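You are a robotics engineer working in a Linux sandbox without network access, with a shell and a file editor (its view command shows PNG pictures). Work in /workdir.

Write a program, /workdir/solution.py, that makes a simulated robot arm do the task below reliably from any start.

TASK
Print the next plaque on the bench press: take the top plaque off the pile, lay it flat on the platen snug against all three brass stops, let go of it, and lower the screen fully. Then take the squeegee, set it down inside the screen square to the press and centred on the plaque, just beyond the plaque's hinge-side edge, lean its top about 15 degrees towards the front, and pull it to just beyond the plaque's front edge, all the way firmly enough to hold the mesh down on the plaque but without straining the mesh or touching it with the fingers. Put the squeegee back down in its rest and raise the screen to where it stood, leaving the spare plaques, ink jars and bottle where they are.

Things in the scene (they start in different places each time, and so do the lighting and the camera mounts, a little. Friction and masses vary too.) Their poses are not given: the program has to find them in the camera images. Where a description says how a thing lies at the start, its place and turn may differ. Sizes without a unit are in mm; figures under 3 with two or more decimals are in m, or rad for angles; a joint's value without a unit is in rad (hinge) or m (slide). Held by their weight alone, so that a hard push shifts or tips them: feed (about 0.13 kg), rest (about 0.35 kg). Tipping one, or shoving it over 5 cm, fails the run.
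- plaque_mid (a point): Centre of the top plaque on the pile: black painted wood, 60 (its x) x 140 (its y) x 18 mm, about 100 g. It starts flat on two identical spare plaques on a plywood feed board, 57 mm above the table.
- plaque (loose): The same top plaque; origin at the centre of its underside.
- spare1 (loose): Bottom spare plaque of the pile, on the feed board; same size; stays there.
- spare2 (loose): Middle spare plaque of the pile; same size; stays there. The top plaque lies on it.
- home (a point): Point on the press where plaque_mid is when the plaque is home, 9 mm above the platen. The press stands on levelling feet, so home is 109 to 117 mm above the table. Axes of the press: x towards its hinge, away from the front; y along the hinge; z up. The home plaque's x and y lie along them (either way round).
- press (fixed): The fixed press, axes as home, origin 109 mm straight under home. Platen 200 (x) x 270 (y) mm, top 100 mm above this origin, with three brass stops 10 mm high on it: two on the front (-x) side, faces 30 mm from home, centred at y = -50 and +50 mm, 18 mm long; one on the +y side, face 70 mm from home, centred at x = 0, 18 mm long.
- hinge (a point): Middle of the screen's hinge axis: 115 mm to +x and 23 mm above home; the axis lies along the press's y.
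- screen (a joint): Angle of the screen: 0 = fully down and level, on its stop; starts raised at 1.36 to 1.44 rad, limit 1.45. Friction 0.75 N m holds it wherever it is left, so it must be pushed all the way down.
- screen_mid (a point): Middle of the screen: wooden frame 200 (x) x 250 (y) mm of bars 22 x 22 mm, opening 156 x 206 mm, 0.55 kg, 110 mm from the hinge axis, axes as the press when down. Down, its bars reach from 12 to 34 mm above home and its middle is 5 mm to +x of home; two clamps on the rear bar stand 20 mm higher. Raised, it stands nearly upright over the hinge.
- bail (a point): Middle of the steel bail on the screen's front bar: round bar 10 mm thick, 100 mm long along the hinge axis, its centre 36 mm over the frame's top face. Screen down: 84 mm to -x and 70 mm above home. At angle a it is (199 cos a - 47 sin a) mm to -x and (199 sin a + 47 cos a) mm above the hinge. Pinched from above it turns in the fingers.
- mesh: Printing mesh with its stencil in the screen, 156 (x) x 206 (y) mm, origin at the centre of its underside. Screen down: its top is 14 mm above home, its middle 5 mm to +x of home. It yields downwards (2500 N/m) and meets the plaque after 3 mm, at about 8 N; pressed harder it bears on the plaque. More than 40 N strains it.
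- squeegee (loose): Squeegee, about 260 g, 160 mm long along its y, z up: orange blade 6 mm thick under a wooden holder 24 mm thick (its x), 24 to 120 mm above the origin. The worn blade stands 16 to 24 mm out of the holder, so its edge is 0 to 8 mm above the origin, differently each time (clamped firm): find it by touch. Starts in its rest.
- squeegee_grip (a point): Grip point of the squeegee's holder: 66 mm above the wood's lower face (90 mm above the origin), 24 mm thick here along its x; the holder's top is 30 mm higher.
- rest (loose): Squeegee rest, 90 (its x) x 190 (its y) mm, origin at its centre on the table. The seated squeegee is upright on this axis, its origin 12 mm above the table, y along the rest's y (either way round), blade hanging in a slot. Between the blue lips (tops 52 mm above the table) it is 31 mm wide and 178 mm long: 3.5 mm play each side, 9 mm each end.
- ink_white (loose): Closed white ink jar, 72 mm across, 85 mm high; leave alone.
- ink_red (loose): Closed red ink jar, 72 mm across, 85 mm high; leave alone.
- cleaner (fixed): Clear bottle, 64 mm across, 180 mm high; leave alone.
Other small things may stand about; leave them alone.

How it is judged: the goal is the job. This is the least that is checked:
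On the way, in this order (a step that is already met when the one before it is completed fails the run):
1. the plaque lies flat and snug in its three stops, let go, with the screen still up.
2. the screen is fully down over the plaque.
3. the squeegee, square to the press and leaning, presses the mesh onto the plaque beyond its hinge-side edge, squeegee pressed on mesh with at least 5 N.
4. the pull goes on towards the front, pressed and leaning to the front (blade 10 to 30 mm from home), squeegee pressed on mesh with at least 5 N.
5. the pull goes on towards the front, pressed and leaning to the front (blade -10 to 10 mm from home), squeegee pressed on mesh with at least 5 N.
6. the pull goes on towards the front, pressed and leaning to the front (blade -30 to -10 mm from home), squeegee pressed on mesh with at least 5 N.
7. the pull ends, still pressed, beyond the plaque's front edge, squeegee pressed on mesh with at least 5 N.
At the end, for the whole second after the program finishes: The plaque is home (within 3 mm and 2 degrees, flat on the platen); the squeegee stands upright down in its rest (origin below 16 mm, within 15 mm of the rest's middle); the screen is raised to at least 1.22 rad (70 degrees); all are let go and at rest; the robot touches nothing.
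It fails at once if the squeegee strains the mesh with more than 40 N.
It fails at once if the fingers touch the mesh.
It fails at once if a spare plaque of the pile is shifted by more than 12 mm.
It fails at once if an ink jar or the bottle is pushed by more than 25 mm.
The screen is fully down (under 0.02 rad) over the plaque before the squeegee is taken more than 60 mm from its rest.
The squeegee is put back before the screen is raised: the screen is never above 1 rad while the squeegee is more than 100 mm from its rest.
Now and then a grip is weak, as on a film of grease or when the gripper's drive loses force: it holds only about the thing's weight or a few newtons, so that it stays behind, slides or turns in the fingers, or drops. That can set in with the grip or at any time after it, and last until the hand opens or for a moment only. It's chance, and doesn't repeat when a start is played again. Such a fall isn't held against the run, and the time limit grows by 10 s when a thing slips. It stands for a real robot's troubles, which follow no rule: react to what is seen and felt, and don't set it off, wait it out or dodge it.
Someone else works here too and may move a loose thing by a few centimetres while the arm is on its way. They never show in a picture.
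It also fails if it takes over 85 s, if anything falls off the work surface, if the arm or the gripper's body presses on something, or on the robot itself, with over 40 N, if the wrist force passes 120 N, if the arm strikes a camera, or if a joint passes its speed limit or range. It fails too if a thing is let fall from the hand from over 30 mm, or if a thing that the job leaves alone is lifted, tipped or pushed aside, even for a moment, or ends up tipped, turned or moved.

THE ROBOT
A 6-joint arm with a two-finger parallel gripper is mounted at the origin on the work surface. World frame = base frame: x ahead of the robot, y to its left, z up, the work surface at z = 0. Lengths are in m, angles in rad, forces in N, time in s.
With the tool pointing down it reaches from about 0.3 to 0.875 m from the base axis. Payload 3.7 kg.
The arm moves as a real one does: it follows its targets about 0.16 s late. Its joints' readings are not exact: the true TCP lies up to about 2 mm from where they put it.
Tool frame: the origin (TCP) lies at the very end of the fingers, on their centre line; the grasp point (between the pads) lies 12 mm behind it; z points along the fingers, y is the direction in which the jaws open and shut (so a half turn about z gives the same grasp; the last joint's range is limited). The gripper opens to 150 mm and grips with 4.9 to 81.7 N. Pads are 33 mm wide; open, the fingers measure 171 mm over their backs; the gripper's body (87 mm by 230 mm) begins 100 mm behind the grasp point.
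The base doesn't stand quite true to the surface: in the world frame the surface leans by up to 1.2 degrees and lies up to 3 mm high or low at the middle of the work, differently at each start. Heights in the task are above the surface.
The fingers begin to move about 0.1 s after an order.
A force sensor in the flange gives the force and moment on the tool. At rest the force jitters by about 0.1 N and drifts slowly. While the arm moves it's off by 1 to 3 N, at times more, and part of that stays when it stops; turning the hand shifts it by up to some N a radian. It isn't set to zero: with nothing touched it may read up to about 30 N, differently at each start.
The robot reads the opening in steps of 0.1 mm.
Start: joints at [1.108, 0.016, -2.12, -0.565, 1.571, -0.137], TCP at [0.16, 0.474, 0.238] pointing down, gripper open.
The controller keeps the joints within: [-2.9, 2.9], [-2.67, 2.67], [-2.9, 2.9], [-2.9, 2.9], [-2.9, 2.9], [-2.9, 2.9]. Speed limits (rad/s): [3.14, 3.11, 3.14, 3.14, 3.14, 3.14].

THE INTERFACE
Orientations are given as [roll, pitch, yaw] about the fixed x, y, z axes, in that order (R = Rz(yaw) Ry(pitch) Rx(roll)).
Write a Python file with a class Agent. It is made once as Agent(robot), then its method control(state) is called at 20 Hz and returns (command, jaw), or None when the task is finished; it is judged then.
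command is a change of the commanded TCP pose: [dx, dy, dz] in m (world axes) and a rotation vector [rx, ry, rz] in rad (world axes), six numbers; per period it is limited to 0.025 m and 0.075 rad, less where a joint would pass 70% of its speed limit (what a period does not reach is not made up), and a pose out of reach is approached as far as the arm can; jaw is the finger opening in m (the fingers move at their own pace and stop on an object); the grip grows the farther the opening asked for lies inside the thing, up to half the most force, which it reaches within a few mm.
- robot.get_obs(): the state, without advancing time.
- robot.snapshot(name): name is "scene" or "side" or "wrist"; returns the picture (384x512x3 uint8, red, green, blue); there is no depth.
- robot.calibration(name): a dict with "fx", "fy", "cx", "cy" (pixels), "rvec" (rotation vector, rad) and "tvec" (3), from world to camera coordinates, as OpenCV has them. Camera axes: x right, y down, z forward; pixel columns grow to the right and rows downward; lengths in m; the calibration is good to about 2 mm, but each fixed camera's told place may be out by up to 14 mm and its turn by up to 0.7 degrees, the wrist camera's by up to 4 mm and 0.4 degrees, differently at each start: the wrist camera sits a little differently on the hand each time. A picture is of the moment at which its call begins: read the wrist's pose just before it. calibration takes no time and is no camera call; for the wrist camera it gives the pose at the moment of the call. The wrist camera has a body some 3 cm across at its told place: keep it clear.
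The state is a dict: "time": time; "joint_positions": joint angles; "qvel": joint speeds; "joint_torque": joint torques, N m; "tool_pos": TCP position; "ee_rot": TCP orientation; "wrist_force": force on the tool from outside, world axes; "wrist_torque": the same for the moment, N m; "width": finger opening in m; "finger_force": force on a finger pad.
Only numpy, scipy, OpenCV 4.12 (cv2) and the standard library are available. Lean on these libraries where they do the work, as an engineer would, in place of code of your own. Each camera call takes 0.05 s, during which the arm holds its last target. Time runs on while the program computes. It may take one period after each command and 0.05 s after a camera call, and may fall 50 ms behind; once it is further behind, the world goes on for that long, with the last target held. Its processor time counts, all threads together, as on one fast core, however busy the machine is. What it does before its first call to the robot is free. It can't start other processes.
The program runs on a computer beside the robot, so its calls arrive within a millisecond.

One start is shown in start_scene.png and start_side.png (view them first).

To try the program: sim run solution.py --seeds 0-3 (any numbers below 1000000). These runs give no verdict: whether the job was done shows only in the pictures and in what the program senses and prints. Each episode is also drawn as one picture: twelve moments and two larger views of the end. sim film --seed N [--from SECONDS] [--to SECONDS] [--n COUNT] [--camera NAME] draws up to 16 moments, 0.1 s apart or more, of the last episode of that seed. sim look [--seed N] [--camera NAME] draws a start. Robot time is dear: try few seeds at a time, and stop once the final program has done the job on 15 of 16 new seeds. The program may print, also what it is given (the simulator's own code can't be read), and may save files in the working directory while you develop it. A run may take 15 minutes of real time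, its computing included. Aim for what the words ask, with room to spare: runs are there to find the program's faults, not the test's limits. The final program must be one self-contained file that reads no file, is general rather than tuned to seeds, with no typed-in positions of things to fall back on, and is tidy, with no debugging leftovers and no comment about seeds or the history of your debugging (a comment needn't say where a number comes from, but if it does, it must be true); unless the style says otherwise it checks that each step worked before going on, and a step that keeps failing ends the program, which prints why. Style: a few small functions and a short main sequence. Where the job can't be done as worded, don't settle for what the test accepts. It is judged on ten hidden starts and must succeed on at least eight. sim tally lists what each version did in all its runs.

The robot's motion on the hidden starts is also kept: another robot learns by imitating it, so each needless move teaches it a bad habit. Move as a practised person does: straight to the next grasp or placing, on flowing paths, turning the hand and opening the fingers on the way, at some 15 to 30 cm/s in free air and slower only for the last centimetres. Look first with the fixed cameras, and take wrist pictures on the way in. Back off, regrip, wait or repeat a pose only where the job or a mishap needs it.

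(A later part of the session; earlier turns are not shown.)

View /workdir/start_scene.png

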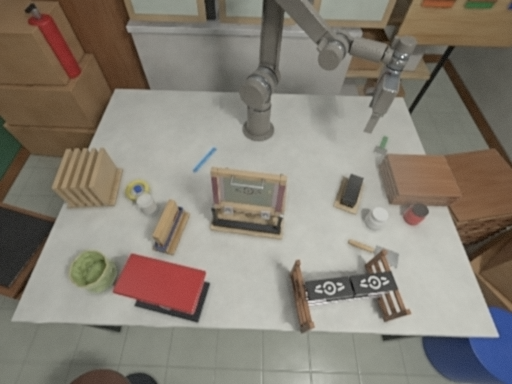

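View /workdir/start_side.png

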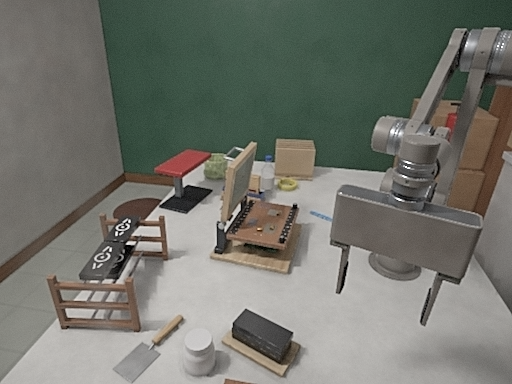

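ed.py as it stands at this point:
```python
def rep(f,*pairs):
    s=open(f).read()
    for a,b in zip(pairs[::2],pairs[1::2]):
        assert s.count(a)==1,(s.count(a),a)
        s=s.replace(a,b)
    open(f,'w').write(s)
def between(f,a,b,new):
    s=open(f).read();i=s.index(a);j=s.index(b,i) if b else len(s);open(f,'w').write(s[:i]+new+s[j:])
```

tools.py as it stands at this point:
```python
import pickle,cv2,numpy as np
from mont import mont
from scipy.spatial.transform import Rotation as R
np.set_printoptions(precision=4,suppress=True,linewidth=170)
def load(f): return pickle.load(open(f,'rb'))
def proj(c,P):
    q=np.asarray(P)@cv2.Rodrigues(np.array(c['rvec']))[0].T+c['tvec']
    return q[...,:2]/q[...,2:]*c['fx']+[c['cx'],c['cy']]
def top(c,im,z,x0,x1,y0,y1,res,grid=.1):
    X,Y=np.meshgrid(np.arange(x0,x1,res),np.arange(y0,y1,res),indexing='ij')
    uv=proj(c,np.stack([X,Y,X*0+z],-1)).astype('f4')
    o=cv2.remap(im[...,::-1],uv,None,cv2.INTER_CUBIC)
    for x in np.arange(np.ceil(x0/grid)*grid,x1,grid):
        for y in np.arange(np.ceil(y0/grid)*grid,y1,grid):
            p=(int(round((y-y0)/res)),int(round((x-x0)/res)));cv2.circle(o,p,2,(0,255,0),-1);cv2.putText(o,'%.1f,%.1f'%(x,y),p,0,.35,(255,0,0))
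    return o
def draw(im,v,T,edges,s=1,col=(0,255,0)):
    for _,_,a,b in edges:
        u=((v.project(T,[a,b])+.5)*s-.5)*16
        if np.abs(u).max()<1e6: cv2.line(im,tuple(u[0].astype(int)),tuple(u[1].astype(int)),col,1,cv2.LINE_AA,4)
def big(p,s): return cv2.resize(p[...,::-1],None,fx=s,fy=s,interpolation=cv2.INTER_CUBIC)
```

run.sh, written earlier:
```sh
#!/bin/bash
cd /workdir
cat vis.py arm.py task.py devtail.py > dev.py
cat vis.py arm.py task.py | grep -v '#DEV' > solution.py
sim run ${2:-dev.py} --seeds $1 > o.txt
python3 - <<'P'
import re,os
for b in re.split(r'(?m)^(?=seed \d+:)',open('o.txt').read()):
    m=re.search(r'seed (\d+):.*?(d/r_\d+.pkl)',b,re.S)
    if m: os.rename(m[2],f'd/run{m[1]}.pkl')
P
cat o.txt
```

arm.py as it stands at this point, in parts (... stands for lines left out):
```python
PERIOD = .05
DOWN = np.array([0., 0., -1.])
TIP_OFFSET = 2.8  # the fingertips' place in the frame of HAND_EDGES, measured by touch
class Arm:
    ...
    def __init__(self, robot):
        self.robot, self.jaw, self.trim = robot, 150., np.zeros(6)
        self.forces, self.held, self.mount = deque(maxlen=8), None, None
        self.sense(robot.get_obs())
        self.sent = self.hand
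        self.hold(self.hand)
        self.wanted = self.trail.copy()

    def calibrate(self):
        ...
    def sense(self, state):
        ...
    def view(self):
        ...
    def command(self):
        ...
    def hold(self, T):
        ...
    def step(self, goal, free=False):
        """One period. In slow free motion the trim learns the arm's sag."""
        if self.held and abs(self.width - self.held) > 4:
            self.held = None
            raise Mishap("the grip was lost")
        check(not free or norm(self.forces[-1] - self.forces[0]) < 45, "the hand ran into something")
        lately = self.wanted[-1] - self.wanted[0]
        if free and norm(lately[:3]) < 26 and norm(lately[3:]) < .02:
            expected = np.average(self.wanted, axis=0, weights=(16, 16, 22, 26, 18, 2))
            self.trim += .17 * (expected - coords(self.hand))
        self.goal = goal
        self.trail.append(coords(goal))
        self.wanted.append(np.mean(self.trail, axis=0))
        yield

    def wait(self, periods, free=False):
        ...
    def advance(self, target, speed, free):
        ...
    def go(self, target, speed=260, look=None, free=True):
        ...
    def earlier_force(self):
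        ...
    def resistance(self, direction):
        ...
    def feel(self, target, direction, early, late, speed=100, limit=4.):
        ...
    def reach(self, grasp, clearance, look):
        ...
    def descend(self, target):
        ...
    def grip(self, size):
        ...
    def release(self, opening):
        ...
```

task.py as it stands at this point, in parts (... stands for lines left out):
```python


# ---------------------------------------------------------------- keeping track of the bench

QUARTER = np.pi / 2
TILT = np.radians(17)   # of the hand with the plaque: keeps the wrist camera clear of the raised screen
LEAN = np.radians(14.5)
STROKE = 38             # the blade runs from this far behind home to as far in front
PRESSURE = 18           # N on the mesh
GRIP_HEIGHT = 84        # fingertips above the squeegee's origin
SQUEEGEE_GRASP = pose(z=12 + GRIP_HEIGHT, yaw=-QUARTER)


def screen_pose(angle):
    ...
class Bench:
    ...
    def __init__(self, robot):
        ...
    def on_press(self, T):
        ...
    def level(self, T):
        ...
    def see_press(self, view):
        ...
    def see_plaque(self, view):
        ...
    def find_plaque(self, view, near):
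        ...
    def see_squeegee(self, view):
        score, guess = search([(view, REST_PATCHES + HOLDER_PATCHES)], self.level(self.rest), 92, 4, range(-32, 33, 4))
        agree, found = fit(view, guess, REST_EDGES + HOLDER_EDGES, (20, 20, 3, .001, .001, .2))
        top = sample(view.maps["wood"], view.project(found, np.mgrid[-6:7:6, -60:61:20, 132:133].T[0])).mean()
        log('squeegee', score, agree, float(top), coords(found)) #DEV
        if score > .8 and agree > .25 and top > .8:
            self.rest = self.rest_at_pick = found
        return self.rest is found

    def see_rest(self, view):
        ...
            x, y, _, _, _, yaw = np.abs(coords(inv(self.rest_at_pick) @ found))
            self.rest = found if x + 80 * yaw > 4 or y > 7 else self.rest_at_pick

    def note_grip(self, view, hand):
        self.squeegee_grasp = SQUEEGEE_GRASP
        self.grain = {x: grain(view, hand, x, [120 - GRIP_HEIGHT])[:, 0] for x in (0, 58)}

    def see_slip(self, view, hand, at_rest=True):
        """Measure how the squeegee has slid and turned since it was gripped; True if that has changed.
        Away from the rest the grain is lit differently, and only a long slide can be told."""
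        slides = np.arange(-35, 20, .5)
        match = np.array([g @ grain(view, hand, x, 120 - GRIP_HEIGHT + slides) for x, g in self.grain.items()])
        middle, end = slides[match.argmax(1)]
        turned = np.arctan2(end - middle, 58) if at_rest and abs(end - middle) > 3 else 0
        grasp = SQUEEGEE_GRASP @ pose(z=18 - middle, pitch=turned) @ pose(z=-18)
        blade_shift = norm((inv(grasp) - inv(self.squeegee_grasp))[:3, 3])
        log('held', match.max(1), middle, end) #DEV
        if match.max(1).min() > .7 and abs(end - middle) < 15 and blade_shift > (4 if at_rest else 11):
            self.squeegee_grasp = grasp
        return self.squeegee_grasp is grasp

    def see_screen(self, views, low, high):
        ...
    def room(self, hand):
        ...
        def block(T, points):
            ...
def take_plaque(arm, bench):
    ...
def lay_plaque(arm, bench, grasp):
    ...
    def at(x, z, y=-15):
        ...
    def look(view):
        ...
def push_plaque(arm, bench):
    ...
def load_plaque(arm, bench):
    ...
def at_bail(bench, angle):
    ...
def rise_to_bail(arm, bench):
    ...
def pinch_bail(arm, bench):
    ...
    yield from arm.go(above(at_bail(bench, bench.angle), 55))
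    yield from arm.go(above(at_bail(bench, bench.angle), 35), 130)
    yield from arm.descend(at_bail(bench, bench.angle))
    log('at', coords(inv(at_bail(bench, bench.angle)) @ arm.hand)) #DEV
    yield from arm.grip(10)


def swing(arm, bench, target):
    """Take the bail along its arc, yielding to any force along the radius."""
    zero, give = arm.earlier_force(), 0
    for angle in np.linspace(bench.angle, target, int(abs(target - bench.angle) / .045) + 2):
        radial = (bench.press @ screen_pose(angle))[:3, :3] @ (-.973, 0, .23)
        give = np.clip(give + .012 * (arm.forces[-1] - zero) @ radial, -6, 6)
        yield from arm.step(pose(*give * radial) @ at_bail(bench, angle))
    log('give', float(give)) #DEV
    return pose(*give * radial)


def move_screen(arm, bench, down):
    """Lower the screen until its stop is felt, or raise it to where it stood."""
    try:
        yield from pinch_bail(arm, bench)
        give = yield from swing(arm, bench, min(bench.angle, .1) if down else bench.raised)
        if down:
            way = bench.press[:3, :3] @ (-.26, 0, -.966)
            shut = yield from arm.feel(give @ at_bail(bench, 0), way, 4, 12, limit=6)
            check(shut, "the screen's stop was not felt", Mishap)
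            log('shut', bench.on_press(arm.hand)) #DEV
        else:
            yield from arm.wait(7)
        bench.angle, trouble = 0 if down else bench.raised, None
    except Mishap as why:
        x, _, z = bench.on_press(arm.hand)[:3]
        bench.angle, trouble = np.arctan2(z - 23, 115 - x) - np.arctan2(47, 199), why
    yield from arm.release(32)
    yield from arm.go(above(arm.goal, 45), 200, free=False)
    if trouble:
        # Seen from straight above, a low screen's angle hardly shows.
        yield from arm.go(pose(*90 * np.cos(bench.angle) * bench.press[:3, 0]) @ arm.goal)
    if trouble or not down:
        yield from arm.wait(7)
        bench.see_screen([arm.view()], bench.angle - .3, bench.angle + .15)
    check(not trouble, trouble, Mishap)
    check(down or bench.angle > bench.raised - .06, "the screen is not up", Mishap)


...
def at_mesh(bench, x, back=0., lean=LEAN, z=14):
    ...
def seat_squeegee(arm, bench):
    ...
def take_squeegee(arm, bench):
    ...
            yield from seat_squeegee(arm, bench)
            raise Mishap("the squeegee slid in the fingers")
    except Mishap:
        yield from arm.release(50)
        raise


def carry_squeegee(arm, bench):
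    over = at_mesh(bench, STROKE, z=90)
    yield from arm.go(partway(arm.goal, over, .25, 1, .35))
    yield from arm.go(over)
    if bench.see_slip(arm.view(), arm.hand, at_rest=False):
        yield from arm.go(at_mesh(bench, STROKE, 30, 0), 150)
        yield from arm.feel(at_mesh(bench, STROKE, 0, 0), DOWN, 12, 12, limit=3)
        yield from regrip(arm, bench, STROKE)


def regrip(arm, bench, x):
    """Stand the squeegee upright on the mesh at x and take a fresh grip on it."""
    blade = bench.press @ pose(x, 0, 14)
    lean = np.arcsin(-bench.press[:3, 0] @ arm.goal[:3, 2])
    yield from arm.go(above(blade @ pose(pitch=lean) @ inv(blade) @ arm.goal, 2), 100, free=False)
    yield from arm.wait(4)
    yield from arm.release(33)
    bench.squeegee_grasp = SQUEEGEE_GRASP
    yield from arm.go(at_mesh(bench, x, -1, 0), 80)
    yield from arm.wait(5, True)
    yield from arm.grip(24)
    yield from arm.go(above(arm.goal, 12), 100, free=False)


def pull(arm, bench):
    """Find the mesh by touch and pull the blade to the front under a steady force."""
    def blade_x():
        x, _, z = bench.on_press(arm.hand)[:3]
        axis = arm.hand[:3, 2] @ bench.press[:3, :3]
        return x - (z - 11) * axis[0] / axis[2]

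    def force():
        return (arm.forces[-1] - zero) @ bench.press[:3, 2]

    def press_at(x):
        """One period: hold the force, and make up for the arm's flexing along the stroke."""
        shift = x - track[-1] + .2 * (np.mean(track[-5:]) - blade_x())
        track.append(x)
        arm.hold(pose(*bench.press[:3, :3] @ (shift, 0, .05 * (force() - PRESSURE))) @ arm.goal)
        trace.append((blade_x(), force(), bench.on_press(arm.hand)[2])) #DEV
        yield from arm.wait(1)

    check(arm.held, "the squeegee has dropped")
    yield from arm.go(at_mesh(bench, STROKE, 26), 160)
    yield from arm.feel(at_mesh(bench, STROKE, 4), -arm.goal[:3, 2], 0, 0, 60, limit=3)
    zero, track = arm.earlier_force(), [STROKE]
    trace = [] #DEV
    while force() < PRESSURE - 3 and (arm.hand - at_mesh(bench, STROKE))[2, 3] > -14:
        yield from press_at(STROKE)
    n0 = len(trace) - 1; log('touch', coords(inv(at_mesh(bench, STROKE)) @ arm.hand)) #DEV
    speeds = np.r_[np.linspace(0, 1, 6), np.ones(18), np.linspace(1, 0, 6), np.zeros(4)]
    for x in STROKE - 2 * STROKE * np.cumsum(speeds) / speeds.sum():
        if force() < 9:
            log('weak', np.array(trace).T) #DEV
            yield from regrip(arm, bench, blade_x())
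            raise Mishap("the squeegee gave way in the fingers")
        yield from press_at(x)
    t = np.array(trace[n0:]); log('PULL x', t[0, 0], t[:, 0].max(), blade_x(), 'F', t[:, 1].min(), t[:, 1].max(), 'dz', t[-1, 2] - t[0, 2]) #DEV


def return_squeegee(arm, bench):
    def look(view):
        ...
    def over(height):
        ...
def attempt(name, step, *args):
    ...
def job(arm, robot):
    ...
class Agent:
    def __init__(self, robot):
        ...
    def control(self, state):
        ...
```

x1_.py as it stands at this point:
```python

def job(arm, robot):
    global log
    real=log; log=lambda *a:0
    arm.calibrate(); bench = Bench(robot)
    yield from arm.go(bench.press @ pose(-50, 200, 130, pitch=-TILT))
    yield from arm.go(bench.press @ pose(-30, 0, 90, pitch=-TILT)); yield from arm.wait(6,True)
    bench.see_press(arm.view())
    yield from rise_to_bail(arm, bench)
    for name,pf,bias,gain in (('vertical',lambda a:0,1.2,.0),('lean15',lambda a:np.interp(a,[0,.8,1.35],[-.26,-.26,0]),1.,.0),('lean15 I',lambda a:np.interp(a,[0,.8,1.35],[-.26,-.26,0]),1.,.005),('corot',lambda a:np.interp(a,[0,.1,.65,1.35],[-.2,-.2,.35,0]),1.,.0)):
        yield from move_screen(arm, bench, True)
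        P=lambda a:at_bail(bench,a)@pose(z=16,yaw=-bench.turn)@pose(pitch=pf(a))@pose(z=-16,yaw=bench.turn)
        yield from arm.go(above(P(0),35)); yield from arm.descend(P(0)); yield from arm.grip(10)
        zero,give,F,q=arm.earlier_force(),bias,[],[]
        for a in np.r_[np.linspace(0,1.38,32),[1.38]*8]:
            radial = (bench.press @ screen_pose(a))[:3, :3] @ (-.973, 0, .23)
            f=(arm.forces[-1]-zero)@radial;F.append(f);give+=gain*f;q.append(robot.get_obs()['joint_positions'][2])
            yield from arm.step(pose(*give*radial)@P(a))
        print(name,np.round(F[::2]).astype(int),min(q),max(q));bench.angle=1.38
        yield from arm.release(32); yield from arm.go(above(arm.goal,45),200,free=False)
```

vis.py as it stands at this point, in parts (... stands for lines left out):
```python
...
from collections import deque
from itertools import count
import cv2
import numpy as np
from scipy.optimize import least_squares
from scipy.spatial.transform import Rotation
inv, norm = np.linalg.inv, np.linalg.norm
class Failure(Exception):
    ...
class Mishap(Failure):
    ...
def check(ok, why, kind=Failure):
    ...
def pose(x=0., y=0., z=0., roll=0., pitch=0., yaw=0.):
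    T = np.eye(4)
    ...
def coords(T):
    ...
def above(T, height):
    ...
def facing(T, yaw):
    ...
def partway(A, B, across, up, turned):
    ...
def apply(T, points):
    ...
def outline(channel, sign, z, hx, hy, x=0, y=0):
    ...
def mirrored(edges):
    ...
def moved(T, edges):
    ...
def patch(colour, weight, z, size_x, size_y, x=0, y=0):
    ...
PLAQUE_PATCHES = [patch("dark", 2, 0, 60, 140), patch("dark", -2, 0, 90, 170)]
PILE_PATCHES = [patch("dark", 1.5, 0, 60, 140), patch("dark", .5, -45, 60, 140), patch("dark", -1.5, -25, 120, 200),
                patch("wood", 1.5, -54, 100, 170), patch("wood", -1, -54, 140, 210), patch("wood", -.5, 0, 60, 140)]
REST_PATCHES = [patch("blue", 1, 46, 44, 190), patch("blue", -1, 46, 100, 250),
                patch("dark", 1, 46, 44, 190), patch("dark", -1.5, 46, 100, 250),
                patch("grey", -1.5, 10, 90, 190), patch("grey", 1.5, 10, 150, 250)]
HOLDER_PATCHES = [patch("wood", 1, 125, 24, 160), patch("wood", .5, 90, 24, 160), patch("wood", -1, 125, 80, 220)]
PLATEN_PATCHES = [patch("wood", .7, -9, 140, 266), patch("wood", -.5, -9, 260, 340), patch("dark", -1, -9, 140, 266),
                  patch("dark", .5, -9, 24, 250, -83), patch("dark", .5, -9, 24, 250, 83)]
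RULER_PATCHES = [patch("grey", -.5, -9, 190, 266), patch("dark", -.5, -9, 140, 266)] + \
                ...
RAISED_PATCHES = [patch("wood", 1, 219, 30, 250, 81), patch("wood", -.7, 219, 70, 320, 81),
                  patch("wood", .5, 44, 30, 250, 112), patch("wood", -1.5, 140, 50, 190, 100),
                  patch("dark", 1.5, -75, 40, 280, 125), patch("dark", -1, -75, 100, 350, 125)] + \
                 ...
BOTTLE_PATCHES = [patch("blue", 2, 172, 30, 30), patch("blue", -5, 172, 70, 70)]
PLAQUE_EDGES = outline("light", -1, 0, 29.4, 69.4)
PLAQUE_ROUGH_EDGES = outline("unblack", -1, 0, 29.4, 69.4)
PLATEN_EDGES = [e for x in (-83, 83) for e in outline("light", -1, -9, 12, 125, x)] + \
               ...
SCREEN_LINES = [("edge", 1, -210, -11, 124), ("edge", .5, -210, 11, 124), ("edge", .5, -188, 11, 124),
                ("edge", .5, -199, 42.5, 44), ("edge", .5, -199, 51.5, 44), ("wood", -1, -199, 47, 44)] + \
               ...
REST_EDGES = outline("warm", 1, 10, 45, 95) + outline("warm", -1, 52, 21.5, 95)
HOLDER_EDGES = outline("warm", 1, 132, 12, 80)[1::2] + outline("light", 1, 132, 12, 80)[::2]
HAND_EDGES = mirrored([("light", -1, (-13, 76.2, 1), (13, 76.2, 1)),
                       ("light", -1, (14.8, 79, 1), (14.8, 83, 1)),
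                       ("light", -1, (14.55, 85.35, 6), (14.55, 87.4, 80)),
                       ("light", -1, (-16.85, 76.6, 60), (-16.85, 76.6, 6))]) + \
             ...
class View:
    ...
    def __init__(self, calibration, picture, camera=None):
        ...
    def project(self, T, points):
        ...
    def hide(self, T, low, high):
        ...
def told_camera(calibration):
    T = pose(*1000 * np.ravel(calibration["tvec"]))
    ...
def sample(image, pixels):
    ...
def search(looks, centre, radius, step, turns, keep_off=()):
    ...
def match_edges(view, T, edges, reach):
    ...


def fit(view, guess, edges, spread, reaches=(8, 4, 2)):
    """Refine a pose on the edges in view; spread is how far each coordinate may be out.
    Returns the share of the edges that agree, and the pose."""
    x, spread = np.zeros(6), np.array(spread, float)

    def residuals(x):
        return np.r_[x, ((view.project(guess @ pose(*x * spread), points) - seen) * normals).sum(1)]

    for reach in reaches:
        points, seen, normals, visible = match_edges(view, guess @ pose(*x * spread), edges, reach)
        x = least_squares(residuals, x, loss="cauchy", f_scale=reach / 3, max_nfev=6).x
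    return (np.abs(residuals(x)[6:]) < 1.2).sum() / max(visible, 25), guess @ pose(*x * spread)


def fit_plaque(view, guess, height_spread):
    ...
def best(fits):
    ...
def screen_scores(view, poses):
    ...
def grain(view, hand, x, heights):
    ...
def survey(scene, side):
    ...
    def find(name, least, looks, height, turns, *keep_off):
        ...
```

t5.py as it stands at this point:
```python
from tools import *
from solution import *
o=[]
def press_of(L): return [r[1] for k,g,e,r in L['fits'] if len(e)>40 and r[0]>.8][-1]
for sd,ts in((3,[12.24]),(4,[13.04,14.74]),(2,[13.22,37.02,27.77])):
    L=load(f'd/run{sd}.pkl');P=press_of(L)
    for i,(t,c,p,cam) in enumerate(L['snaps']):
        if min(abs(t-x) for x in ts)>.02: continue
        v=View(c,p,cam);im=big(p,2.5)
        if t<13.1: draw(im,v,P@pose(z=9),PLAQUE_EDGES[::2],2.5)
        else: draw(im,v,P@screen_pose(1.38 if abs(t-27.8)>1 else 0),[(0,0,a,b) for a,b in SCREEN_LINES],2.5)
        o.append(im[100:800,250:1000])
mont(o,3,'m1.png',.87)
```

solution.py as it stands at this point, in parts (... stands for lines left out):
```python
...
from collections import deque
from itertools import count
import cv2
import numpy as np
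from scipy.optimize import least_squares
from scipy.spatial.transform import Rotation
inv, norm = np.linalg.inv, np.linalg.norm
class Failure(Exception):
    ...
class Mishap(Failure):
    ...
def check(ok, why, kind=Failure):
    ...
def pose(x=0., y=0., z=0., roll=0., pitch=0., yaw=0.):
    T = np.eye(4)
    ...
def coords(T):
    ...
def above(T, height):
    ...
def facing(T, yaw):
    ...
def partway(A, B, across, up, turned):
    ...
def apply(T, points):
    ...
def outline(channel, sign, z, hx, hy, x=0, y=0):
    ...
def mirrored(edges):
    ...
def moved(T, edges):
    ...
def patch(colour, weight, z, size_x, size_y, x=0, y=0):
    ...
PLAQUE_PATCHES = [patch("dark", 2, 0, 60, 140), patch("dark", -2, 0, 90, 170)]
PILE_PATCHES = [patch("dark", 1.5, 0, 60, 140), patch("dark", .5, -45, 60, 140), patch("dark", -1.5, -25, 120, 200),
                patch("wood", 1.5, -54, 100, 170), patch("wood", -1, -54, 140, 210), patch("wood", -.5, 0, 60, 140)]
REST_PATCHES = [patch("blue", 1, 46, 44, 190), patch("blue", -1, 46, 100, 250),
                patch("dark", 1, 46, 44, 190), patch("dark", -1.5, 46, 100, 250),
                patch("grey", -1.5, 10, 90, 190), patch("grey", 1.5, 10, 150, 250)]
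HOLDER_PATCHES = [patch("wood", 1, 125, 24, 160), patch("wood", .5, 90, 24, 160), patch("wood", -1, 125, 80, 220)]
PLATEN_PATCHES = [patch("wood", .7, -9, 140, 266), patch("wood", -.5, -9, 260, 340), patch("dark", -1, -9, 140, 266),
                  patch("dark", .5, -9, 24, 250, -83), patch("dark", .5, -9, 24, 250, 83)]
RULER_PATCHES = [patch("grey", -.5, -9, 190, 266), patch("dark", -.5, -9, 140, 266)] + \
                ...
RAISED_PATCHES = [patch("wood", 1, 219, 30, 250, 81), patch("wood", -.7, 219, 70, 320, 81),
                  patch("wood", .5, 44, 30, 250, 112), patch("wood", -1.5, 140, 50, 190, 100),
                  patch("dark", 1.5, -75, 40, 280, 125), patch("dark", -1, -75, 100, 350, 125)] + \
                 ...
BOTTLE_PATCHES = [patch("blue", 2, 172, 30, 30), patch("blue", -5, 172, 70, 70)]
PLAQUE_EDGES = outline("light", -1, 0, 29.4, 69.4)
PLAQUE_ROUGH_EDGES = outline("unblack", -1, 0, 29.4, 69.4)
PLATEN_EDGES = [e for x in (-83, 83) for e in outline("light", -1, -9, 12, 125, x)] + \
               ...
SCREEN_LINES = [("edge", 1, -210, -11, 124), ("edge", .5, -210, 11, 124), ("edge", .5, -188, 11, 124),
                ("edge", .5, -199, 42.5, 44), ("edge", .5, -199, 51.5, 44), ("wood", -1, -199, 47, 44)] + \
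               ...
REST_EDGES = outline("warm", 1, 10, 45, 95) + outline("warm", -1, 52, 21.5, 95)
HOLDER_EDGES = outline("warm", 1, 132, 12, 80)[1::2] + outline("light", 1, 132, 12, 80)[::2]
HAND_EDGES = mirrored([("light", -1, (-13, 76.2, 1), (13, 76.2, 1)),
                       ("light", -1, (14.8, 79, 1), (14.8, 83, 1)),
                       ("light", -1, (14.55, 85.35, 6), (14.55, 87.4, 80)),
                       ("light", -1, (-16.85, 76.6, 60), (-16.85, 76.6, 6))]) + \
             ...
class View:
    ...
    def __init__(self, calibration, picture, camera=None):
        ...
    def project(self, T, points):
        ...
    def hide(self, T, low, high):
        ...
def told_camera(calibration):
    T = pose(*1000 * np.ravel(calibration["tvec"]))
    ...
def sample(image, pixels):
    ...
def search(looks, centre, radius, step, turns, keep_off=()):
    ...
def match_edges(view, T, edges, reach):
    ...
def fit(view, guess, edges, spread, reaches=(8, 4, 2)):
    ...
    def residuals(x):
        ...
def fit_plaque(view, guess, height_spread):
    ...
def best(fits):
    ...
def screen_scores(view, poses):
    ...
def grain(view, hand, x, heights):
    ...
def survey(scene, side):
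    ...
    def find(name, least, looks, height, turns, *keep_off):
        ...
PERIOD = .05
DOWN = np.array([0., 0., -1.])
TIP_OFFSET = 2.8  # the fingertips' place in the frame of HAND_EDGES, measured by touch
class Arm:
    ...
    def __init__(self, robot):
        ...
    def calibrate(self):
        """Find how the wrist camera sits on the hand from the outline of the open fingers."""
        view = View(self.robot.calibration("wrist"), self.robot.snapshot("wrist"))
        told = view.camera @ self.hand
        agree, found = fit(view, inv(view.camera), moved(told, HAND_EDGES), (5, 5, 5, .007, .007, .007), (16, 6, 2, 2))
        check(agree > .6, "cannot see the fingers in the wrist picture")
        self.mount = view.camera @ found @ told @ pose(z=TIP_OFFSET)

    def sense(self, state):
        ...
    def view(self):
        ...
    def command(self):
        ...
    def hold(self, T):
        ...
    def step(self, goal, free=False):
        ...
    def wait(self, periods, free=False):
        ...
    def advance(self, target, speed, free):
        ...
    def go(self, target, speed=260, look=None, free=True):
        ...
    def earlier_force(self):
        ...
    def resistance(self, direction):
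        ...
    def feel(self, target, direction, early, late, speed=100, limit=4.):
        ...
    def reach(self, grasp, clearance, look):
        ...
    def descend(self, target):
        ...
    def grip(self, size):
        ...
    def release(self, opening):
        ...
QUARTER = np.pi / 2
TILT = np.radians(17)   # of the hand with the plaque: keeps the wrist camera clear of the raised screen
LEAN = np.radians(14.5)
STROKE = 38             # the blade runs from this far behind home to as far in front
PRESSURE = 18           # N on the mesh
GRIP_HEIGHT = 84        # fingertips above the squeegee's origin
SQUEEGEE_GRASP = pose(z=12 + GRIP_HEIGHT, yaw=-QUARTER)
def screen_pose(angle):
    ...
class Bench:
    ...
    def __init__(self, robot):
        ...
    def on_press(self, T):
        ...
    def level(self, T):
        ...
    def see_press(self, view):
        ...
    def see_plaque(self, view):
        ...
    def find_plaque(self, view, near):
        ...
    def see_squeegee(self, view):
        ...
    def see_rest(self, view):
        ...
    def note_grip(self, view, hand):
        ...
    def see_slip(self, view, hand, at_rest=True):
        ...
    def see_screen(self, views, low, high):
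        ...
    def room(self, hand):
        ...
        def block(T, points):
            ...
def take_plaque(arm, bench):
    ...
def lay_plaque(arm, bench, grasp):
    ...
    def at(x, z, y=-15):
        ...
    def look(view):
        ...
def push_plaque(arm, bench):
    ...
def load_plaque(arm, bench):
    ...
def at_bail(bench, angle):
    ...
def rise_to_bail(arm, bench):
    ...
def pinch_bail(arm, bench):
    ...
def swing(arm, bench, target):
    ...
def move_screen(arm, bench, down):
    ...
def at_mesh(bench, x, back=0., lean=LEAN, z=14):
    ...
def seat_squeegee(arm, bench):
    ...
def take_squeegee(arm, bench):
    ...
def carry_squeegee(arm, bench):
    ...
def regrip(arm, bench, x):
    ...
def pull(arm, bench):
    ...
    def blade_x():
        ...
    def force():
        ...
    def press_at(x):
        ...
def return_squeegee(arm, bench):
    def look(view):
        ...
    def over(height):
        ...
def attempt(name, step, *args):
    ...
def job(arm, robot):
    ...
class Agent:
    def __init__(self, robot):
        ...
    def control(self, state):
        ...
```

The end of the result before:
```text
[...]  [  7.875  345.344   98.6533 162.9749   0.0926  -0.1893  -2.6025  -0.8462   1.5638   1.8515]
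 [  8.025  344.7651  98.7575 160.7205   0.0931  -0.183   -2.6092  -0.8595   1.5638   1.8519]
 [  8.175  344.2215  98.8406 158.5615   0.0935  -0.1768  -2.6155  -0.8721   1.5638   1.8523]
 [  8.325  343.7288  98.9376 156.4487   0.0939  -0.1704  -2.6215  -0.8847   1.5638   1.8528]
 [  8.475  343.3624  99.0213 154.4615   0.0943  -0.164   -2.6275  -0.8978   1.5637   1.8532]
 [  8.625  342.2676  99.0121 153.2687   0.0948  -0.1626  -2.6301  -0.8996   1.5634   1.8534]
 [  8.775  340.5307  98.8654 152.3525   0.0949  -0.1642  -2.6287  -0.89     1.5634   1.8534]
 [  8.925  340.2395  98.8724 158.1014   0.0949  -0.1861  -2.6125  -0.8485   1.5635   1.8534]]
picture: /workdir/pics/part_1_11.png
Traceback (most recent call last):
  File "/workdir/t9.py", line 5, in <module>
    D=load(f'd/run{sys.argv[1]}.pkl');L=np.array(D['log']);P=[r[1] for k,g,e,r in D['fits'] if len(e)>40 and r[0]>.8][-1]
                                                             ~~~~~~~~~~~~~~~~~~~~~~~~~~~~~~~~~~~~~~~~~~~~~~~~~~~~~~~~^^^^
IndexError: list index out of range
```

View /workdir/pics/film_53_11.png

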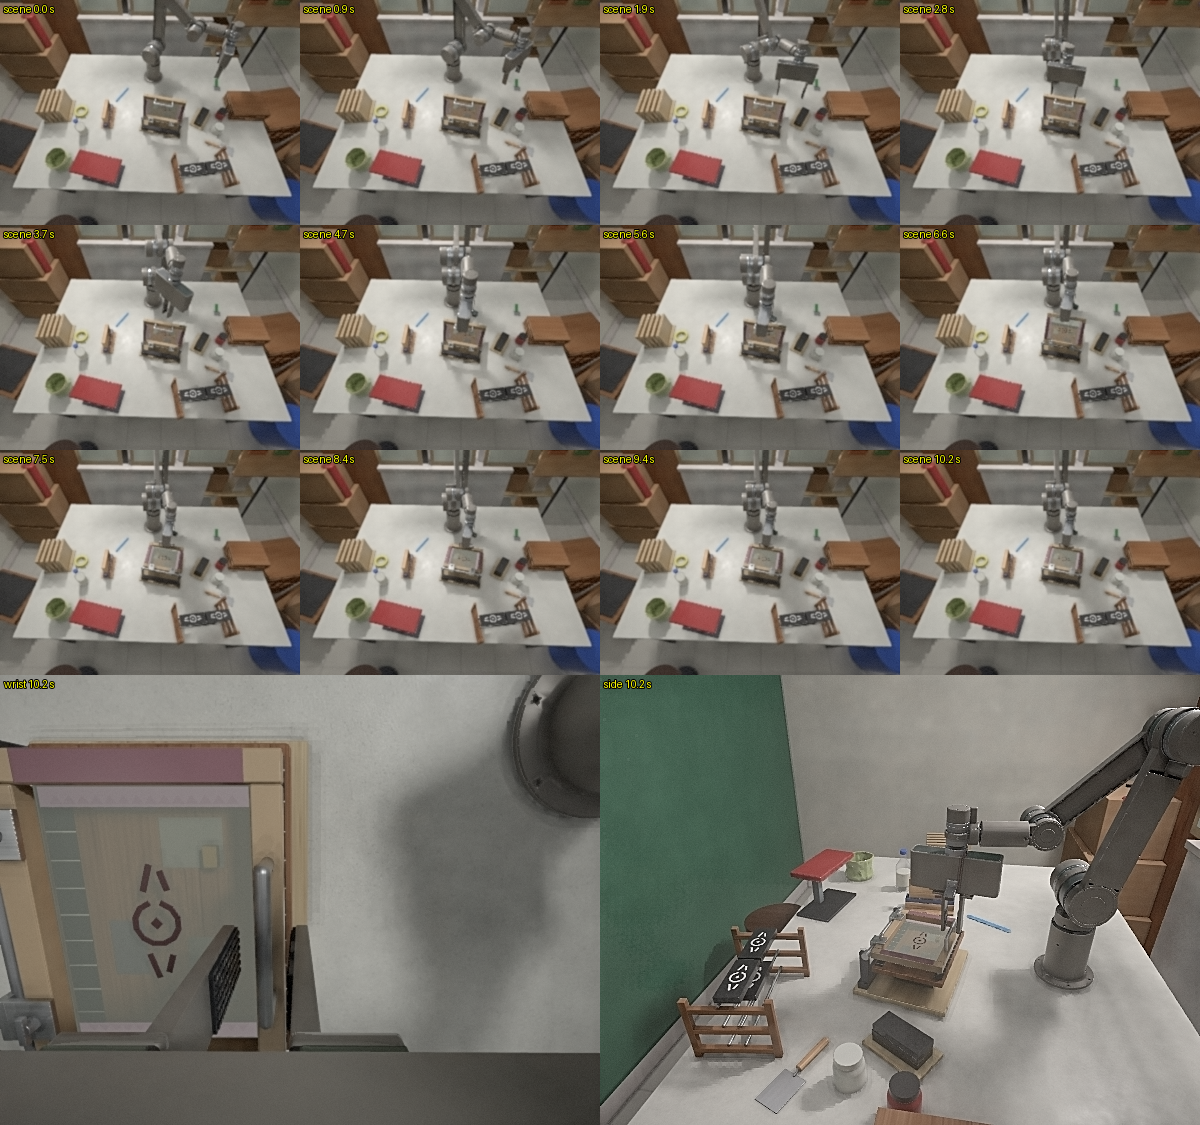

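```bash
cd /workdir; python3 - <<'E'
from ed import *
rep('arm.py','norm(self.forces[-1] - self.forces[0]) < 45','norm(self.forces[-1] - self.unloaded) < 50','self.sent = self.hand\n','self.sent, self.unloaded = self.hand, self.forces[-1]\n')
rep('task.py','way, 4, 12, limit=6)','way, 3, 16)')
between('x1_.py','    for name,pf','        yield from move_screen',"    pf=lambda a:0\n    for name in ((0,4,0),(0,6,0),(-.7,5,.03),(.5,6,.05)):\n        log=real\n")
rep('x1_.py','arm.earlier_force(),bias','arm.earlier_force(),0','give+=gain*f','give=name[0]+name[1]*min(a,1.2)+name[2]*f')
E
cat vis.py arm.py task.py devtail.py x1_.py > x1.py; sim run x1.py --seeds 10-11 | grep -v -e grip -e ' at ' -e d/r_
```

```text
seed 10: ran (38.38 s, 0.17 s of it while the program computed)
  peaks (forces smoothed over 0.04 s; joint_speed as a share of its limit): {'wrist_N': 31.34, 'joint_speed': 0.45}
  printed:
    7.83 give 0.720
    8.82 shut [-83.33  -0.28  53.33  -0.32   0.12  89.99]
    (0, 4, 0) [ -1  -2 -15 -16 -17 -10  -3   6  10  14  16  15  13  12  11   9   8  10   9  11] -2.2652799822154197 -1.3363426426652993
    15.82 give 0.615
    16.88 shut [-83.3   -0.21  53.04  -0.39   0.07  89.99]
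    (0, 6, 0) [ -2  -2 -16 -18 -18 -16 -12 -12 -17 -10  -3  -1  -1   3   1   1   0   1   2   4] -2.2652623757865147 -1.3321827661053258
    23.88 give 0.772
    24.93 shut [-83.29  -0.18  53.29  -0.42   0.04  89.98]
    (-0.7, 5, 0.03) [ -2  -2 -10 -14  -9  -2   8  18  18  12  14  12  11  11   8   7   9   8   7   9] -2.265272315222891 -1.3347266242960578
    31.93 give 0.725
    32.98 shut [-83.28  -0.14  53.25  -0.41   0.05  89.99]
    (0.5, 6, 0.05) [ -2  -2 -18 -19 -22 -14  -7  -2 -12 -14  -5   0  -2  -2  -2   0  -1   1   1   2] -2.2652839911410445 -1.3313890593285744
seed 11: ran (38.96 s, 0.16 s of it while the program computed)
  peaks (forces smoothed over 0.04 s; joint_speed as a share of its limit): {'wrist_N': 60.63, 'joint_speed': 0.44}
  printed:
    7.16 give 0.358
    8.51 shut [-83.99  -0.31  48.05   0.36   0.05 -90.11]
    (0, 4, 0) [ 33  35 -12 -12 -11   3   9  24  39  53  47  34  29  22  18  15  14  13  14  12] -2.6088898809551453 -1.8108542153425862
    15.51 give 0.609
    16.86 shut [-83.96   0.52  48.89   0.47   0.03 -89.97]
    (0, 6, 0) [ 33  35 -12 -12 -12  -1   4  10  12  17  17  15  12   8   8   6   4   7   6   7] -2.6090356168070494 -1.8068711764806238
    23.86 give 0.477
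    25.21 shut [-83.95   0.13  48.74   0.46  -0.01 -89.99]
    (-0.7, 5, 0.03) [ 33  35 -14 -13 -10   5  18  32  43  40  25  20  19  16  14  12  10  10  10  11] -2.6089970207393987 -1.809276357556425
    32.21 give 0.545
    33.56 shut [-83.96  -0.14  48.66   0.44  -0.03 -90.01]
    (0.5, 6, 0.05) [ 33  34 -15 -21 -22 -10   4  10  -2 -13  -5   3   4   3   1   1   0   2   2   3] -2.6089513392712687 -1.8067931247311637
seed 10 drawn, picture: /workdir/pics/film_55_10.png
seed 11 drawn, picture: /workdir/pics/film_55_11.png
2 run
```

```bash
cd /workdir; python3 - <<'E'
from ed import *
between('task.py','def swing','def move_screen','''def swing(arm, bench, target):
    """Take the bail along its arc, yielding along the radius; returns how far it has yielded.
    On the way up the bail rolls towards the fingertips, and would wedge if the radius did not grow."""
    zero = arm.earlier_force()
    for angle in np.linspace(bench.angle, target, int(abs(target - bench.angle) / .045) + 2):
        radial = (bench.press @ screen_pose(angle))[:3, :3] @ (-.973, 0, .23)
        give = .3 + 6 * np.clip(angle - bench.angle, 0, 1.2) + .05 * (arm.forces[-1] - zero) @ radial
        yield from arm.step(pose(*give * radial) @ at_bail(bench, angle))
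    return pose(*give * radial)


''')
between('task.py','def carry_squeegee','def regrip','''def carry_squeegee(arm, bench):
    over = at_mesh(bench, STROKE, z=90)
    yield from arm.go(partway(arm.goal, over, .25, 1, .35))
    yield from arm.go(over)


''')
rep('task.py','''    yield from arm.go(at_mesh(bench, STROKE, 26), 160)
    yield from arm.feel(at_mesh(bench, STROKE, 4), -arm.goal[:3, 2], 0, 0, 60, limit=3)
''','''    yield from arm.go(at_mesh(bench, STROKE, 38), 160)
    yield from arm.feel(at_mesh(bench, STROKE, 3), -arm.goal[:3, 2], 0, 0, 75, limit=3)
    if height() > 14:
        yield from regrip(arm, bench, STROKE)
        raise Mishap("the squeegee has slid down in the fingers")
''','''    def force():''','''    def height():
        return (arm.hand - at_mesh(bench, STROKE))[2, 3]

    def force():''','(arm.hand - at_mesh(bench, STROKE))[2, 3] > -14','height() > -14','STROKE = 38 ','STROKE = 37 ',
'def see_slip(self, view, hand, at_rest=True)','def see_slip(self, view, hand)','Away from the rest the grain is lit differently, and only a long slide can be told.','Only for use over the rest: elsewhere the grain is lit differently.','if at_rest and abs','if abs','(4 if at_rest else 11)','4',
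'.2 * (np.mean(track[-5:])','.2 * (np.mean(track[-7:])')
rep('vis.py','''    def residuals(x):
        return np.r_[x, ((view.project(guess @ pose(*x * spread), points) - seen) * normals).sum(1)]
''','''    def misses(x):
        return ((view.project(guess @ pose(*x * spread), points) - seen) * normals).sum(1)
''','''        x = least_squares(residuals, x, loss="cauchy", f_scale=reach / 3, max_nfev=6).x
''','''        x = least_squares(lambda x: np.r_[x, reach / 3 * np.arctan(3 * misses(x) / reach)], x, max_nfev=6).x
''','np.abs(residuals(x)[6:])','np.abs(misses(x))')
E
cat vis.py arm.py task.py > lib.py; python3 - <<'E'
from tools import *
from lib import *
np.set_printoptions(precision=2)
# compare the new fit against recorded ones
for sd in (5,6,7):
    L=load(f'd/run{sd}.pkl')
    for k,g,e,r in L['fits']:
        t,c,p,cam=L['snaps'][k];v=View(c,p,cam);v.free=L['free'][k].astype('f4')
        a={9:((5,5,5,.007,.007,.007),(16,6,2,2)),54:((20,20,5,.012,.012,.2),(11,4,2)),12:((20,20,3,.001,.001,.2),),8:((20,20,.5,.001,.001,.2),)}.get(len(e))
        if len(e)==4 and t<5.5:a=((20,20,5,.001,.001,.2),(8,4) if e[0][0]!='light' else (2,2))
        if a:
            n=fit(v,g,e,*a);d=coords(inv(r[1])@n[1])*[1,1,1,57,57,57]
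            if abs(d).max()>.7 or len(e)==9:print(sd,t,len(e),'%.2f %.2f'%(r[0],n[0]),d)
E
```

```text
5 0.0 9 0.98 0.90 [-0.23 -0.47 -0.6  -0.18 -0.   -0.09]
5 4.65 54 0.73 0.75 [-0.28  0.38  0.78  0.1   0.09  0.02]
5 4.95 54 0.48 0.70 [-0.5   0.45  1.77  0.54  0.18  0.  ]
5 17.4 12 0.52 0.48 [-0.47  0.02  7.09  0.   -0.    0.17]
6 0.0 9 1.00 0.98 [ 0.04  0.08  0.09  0.03 -0.    0.02]
6 4.8583 54 0.67 0.59 [-0.59  0.15 -3.69  0.05 -2.94  0.11]
6 17.5083 12 0.35 0.33 [ 0.03  0.04  0.91 -0.    0.01 -0.01]
6 17.8583 12 0.40 0.31 [-1.75  0.47 -0.77  0.02  1.32  0.96]
6 27.2083 8 0.71 0.65 [-0.29  0.8  -3.2   0.   -0.    0.04]
6 27.5083 8 0.68 0.55 [-0.07  0.53 -3.43  0.   -0.    0.03]
6 30.3083 12 0.31 0.29 [-0.28  0.2   2.89 -0.   -0.01 -0.26]
7 0.0 9 1.00 1.00 [ 0.06  0.02  0.02  0.01 -0.01  0.01]
7 6.85 54 0.71 0.68 [ 0.99 -1.72  2.86 -0.96  0.44  0.31]
```

```bash
cd /workdir; python3 - <<'E'
from ed import *
rep('vis.py','''        x = least_squares(lambda x: np.r_[x, reach / 3 * np.arctan(3 * misses(x) / reach)], x, max_nfev=6).x
''','''        # The prior is split into many small terms so that the robust loss never discounts it.
        x = least_squares(lambda x: np.r_[np.tile(x / 20, 100), misses(x)], x,
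                          loss="cauchy", f_scale=reach / 3, max_nfev=6).x
''','(5, 5, 5, .007, .007, .007)','x') if 0 else None
rep('vis.py','''        x = least_squares(lambda x: np.r_[x, reach / 3 * np.arctan(3 * misses(x) / reach)], x, max_nfev=6).x
''','''        # The prior is split into many small terms so that the robust loss never discounts it.
        x = least_squares(lambda x: np.r_[np.tile(x / 10, 100), misses(x)], x,
                          loss="cauchy", f_scale=reach / 3, max_nfev=6).x
''')
rep('task.py','(20, 20, 3, .001','(20, 20, 8, .001')
E
./run.sh 8-12 | grep -v -e ' at ' -e d/r_ -e drawn
```

```text
seed 8: ran (36.69 s, 0.19 s of it while the program computed)
  peaks (forces smoothed over 0.04 s; joint_speed as a share of its limit): {'wrist_N': 42.16, 'joint_speed': 0.51}
  printed:
    0.00 room [31.94 95.67]
    2.04 plaque 0.890 [452.46 293.62  63.59  -0.     0.    95.73]
    2.34 plaque 0.890 [451.62 293.66  62.65  -0.     0.    95.76]
    2.64 plaque 0.890 [451.17 293.62  62.45  -0.    -0.    95.54]
    3.54 grip 139.762 40.842
    5.19 press 0.831 [501.11  45.68 109.31  -0.07   0.16   7.03]
    5.49 press 0.600 [500.54  45.55 109.25  -0.19   0.25   6.51]
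    5.79 press 0.645 [500.87  45.69 107.94   0.15   0.2    6.6 ]
    6.14 press 0.892 [500.97  46.62 108.54  -0.06   0.55   6.63]
    7.04 down True [  4.73 -14.48  -1.69   0.02  -0.08  -0.02]
    7.89 front True [  0.85 -14.13  -1.68  -0.02  -0.14  -0.01]
    9.34 side True [ -0.19   3.89   4.36   3.89 -16.96  -0.05] 146.020
    10.14 press 0.890 [500.82  47.11 109.67  -0.11   0.61   6.68]
    10.14 plaque 0.660 [501.11  46.93 118.67  -0.11   0.61   6.5 ]
    10.14 HOME [ 0.17 -0.23  9.    0.    0.   -0.18]
    11.64 screen 1.397 3.402 1.892 [139.7 140. ]
    13.04 grip 9.536 40.850
    15.59 shut [-83.26   0.63  52.31   0.35   0.06 -89.98]
    17.64 squeegee 1.585 0.542 1.000 [ 432.41 -299.08   -3.8     0.56    0.25   81.66]
    18.04 squeegee 1.588 0.326 1.000 [ 431.51 -298.64   -4.61    0.56    0.25   81.57]
    19.44 grip 23.840 40.628
    19.94 held [1.   0.99] 0.000 0.000
    23.49 touch [ 0.08 -0.3  -3.12  0.35 -0.07  0.04]
    25.19 PULL x 37.386 38.804 -36.841 F 13.145 18.470 dz -0.474
    26.84 rest 0.519 [ 0.78 -0.87  0.11  0.   -0.   -0.22]
    27.14 rest 0.514 [ 0.45 -0.76  0.09  0.   -0.   -0.13]
    27.74 rest 0.630 [ 0.6  -0.21 -0.06 -0.    0.   -0.15]
    27.74 held [1.   0.99] -0.500 0.000
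    29.09 seat True [ 0.37 -0.39 -0.25 -0.07 -0.09  0.1 ]
    29.89 squeegee 1.600 0.321 1.000 [ 431.52 -299.57   -5.      0.56    0.24   82.75]
    32.54 grip 9.536 40.848
    35.34 screen 1.391 3.506 2.117 [139.1]
    Plaque printed.
seed 9: ran (35.9 s, 0.2 s of it while the program computed)
  peaks (forces smoothed over 0.04 s; joint_speed as a share of its limit): {'wrist_N': 38.29, 'joint_speed': 0.45}
  printed:
    0.00 room [187.12 252.95]
    1.70 plaque 0.930 [402.62 351.04  61.77  -0.    -0.   119.19]
    2.00 plaque 0.910 [402.24 350.93  61.21  -0.     0.   119.04]
    2.30 plaque 0.960 [401.89 351.09  61.1    0.    -0.   119.29]
    3.20 grip 139.762 40.841
    5.10 press 0.595 [ 511.35 -127.16  111.33   -0.05    0.1     6.03]
    5.40 press 0.542 [ 509.85 -105.37  111.01   -0.15    0.18    6.28]
    5.70 press 0.613 [ 510.38 -104.76  110.53    0.02    0.35    6.42]
    6.20 press 0.909 [ 510.72 -103.72  110.98   -0.37    0.79    6.36]
    7.05 down True [  4.66 -15.17  -1.05   0.05  -0.05   0.07]
    7.95 front True [  0.3  -14.94  -0.87   0.06  -0.16   0.07]
    9.40 side True [ -0.32   3.57   4.76   4.   -16.95   0.01] 146.020
    10.20 press 0.863 [ 510.7  -103.36  112.29   -0.39    0.95    6.4 ]
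    10.20 plaque 0.640 [ 510.73 -103.59  121.29   -0.39    0.95    6.17]
    10.20 HOME [-0.14 -0.29  9.   -0.    0.   -0.23]
    11.70 screen 1.370 2.939 1.955 [136.7 137. ]
    13.10 grip 9.536 40.850
    15.55 shut [-83.63   0.6   52.07   0.08   0.05 -89.99]
    17.45 squeegee 1.555 0.484 1.000 [ 494.1  -405.49    0.21    0.73    0.72   74.25]
    17.80 squeegee 1.763 0.351 0.999 [ 493.79 -404.66   -0.25    0.73    0.72   73.78]
    19.20 grip 23.840 40.779
    19.70 held [1.   0.99] 0.000 0.000
    23.00 touch [ 0.06 -0.   -1.49  0.41 -0.14  0.09]
    24.70 PULL x 37.933 38.878 -36.715 F 12.942 18.467 dz -0.332
    26.20 rest 0.667 [-0.28 -1.42 -0.01  0.    0.    0.51]
    26.50 rest 0.538 [-0.7  -1.06 -0.01 -0.    0.    0.36]
    27.10 rest 0.604 [-0.46 -0.66 -0.06 -0.   -0.    0.07]
    27.10 held [1.   0.99] 0.000 -0.500
    28.45 seat True [ 0.36 -0.31 -0.29 -0.05 -0.08  0.07]
    29.25 squeegee 1.726 0.424 0.996 [ 494.33 -404.59    0.25    0.72    0.72   73.56]
    31.80 grip 9.536 40.850
    34.55 screen 1.367 3.181 1.910 [136.7]
    Plaque printed.
seed 10: ran (39.3 s, 0.15 s of it while the program computed)
  peaks (forces smoothed over 0.04 s; joint_speed as a share of its limit): {'wrist_N': 24.67, 'joint_speed': 0.54}
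  printed:
    0.00 room [85.4  27.17]
    3.75 plaque 0.970 [ 454.9  -287.78   63.69   -0.     -0.    105.38]
    4.05 plaque 0.950 [ 454.77 -287.58   63.95    0.     -0.    105.3 ]
    4.35 plaque 0.950 [ 454.61 -287.42   63.98    0.     -0.    105.17]
    5.25 grip 139.762 40.845
    7.15 press 0.818 [572.96 -12.27 113.69   0.28   0.57  -8.21]
    7.45 press 0.826 [569.55 -35.31 114.22   0.29   0.97  -7.95]
    8.00 press 0.851 [569.29 -35.05 113.51   0.35   1.05  -7.98]
    8.85 down True [  4.82 -15.07  -0.24   0.03  -0.12  -0.01]
    9.75 front True [  0.13 -14.68  -0.09   0.01  -0.2   -0.01]
    11.15 side True [ -0.24   3.12   4.75   3.97 -17.02  -0.03] 146.020
    11.95 press 0.876 [569.27 -34.9  113.44   0.29   1.1   -7.95]
    11.95 plaque 0.630 [569.62 -35.67 122.43   0.28   1.1   -8.59]
    11.95 HOME [ 0.28 -0.67  9.    0.    0.   -0.64]
    13.45 screen 1.415 3.429 2.148 [141.5 141.5]
    14.85 grip 9.536 40.850
    17.75 shut [-83.43   0.47  48.58  -0.45   0.04  90.03]
    19.85 squeegee 1.754 0.527 1.000 [433.34 310.53  -1.23   1.09  -0.37  84.3 ]
    20.20 squeegee 1.778 0.377 1.000 [432.83 310.65  -1.34   1.08  -0.35  84.28]
    21.60 grip 23.840 40.842
    22.10 held [1.   0.99] 0.000 0.000
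    26.00 touch [-0.13 -0.41 -7.61 -0.45 -0.02  0.01]
    27.70 PULL x 38.254 39.363 -36.961 F 13.564 19.086 dz -0.403
    29.40 rest 0.471 [-1.57 -1.5   0.19  0.   -0.01 -0.5 ]
    29.70 rest 0.621 [ 0.26 -1.36  0.09  0.    0.    0.06]
    30.30 rest 0.679 [ 0.08 -0.48  0.06 -0.   -0.    0.06]
    30.30 held [1.   0.98] -0.500 0.000
    31.65 seat True [ 0.26  0.28 -0.16  0.03 -0.09 -0.  ]
    32.45 squeegee 1.794 0.344 1.000 [433.   310.88  -2.1    1.09  -0.33  84.07]
    35.15 grip 9.536 40.850
    37.95 screen 1.415 3.202 2.112 [141.5]
    Plaque printed.
seed 11: ran (38.55 s, 0.2 s of it while the program computed)
  peaks (forces smoothed over 0.04 s; joint_speed as a share of its limit): {'wrist_N': 83.52, 'joint_speed': 0.55}
  printed:
    0.00 room [ 40.93 103.3 ]
    1.80 plaque 0.980 [436.19 372.71  54.74  -0.    -0.    58.23]
    2.10 plaque 1.000 [435.28 372.99  53.92   0.    -0.    58.17]
    2.45 plaque 0.900 [435.15 373.14  54.74  -0.    -0.    58.36]
    3.35 grip 139.762 40.843
    4.75 press 0.172 [445.25  46.09 110.54  -0.02   0.13 -10.68]
    5.05 press 0.305 [420.81   7.25 110.81   0.07   0.08  -5.32]
    5.35 press 0.136 [446.7   73.6  109.2   -0.18   0.1   -9.97]
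    5.80 press 0.821 [426.14  83.23 106.76  -0.67  -0.25 -10.75]
    7.05 down True [  6.56 -14.33  -2.7    0.04  -0.1    0.08]
    8.05 front True [  0.06 -14.33  -2.49   0.01  -0.11   0.09]
    9.50 side True [  1.57   4.12   3.62   3.88 -16.97   0.07] 146.020
    10.30 press 0.839 [425.73  83.97 109.06  -0.36  -0.28 -10.74]
    10.30 plaque 0.630 [426.05  83.88 118.06  -0.36  -0.28 -10.69]
    10.30 HOME [ 0.38 -0.09  9.    0.    0.    0.05]
    11.80 screen 1.373 2.898 1.982 [137.3 138.2]
    13.20 grip 9.536 40.850
    15.80 shut [-83.47   0.01  51.83   0.27   0.11 -90.15]
    18.35 squeegee 1.717 0.548 1.000 [ 441.52 -337.04   -8.01   -0.21    0.42   91.01]
    18.70 squeegee 1.668 0.607 1.000 [ 439.93 -335.7    -9.82   -0.21    0.42   90.77]
    20.10 grip 23.840 40.844
    20.60 held [1.   0.97] 0.000 0.000
    24.65 touch [-0.46  0.21 -8.27  0.37 -0.04 -0.03]
    26.35 PULL x 37.782 39.346 -36.820 F 12.978 18.611 dz -0.474
    28.25 rest 0.593 [-2.7  -1.82  0.07 -0.   -0.    0.61]
    28.55 rest 0.565 [-2.8  -1.93  0.15  0.   -0.    0.66]
    29.20 rest 0.736 [-0.79 -0.33  0.08 -0.    0.    0.23]
    29.20 held [1.   0.98] 0.000 -0.500
    30.55 seat True [ 0.11 -0.36 -0.26 -0.04 -0.06  0.01]
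    31.35 squeegee 1.741 0.412 1.000 [ 441.63 -336.16   -4.85   -0.2     0.4    90.89]
    34.45 grip 9.536 40.850
    37.20 screen 1.355 3.413 1.885 [135.5]
    Plaque printed.
seed 12: ran (38.03 s, 0.17 s of it while the program computed)
  peaks (forces smoothed over 0.04 s; joint_speed as a share of its limit): {'wrist_N': 34.0, 'joint_speed': 0.52}
  printed:
    0.00 room [114.57  38.19]
    3.62 plaque 0.910 [ 554.2  -175.82   65.35   -0.      0.     94.81]
    3.92 plaque 0.950 [ 554.15 -175.74   65.42   -0.      0.     94.8 ]
    4.17 plaque 0.970 [ 554.28 -175.66   65.85   -0.      0.     94.83]
    5.08 grip 139.762 40.833
    6.88 press 0.786 [498.62 124.41 107.58  -0.03  -0.4   -7.14]
    7.17 press 0.820 [495.63 101.47 107.62  -0.23  -0.54  -7.24]
    7.67 press 0.879 [495.44 101.35 107.47  -0.31  -0.61  -7.26]
    8.57 down True [  4.98 -14.88  -0.97   0.06  -0.1   -0.05]
    9.47 front True [  0.52 -15.24  -0.92   0.09  -0.17  -0.19]
    10.88 side True [  0.33   3.16   5.32   3.96 -17.09  -0.06] 146.020
    11.68 press 0.922 [495.49 101.46 107.18  -0.31  -0.57  -7.27]
    11.68 plaque 0.740 [496.67 101.84 116.19  -0.3   -0.58  -7.75]
    11.68 HOME [ 1.22  0.48  9.    0.    0.   -0.48]
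    13.18 screen 1.382 3.414 1.820 [138.2 138.2]
    14.57 grip 9.536 40.850
    17.32 shut [-83.11  -0.48  49.68  -0.43   0.1   90.  ]
    19.38 squeegee 1.611 0.450 1.000 [479.22 334.59  -6.22  -0.52   0.38  92.14]
    19.77 squeegee 1.674 0.433 1.000 [479.03 334.51  -8.59  -0.52   0.38  92.39]
    21.18 grip 23.840 40.752
    21.68 held [1. 1.] 0.000 0.000
    25.18 touch [ 0.46 -0.48 -6.2  -0.41 -0.06 -0.03]
    26.88 PULL x 38.247 39.396 -37.014 F 14.041 19.170 dz -0.357
    28.32 rest 0.404 [ 0.01 -0.68  0.    0.   -0.   -0.51]
    28.62 rest 0.667 [ 1.01 -0.6   0.01 -0.    0.01 -0.58]
    29.18 rest 0.667 [-0.02 -0.21 -0.04 -0.   -0.   -0.59]
    29.18 held [1. 1.] 0.000 0.500
    30.52 seat True [ 0.27  0.27 -0.19  0.06 -0.06 -0.03]
    31.32 squeegee 1.694 0.359 1.000 [479.27 334.2   -7.35  -0.52   0.39  92.75]
    33.92 grip 9.536 40.852
    36.67 screen 1.382 3.367 2.134 [138.2]
    Plaque printed.
5 run
```

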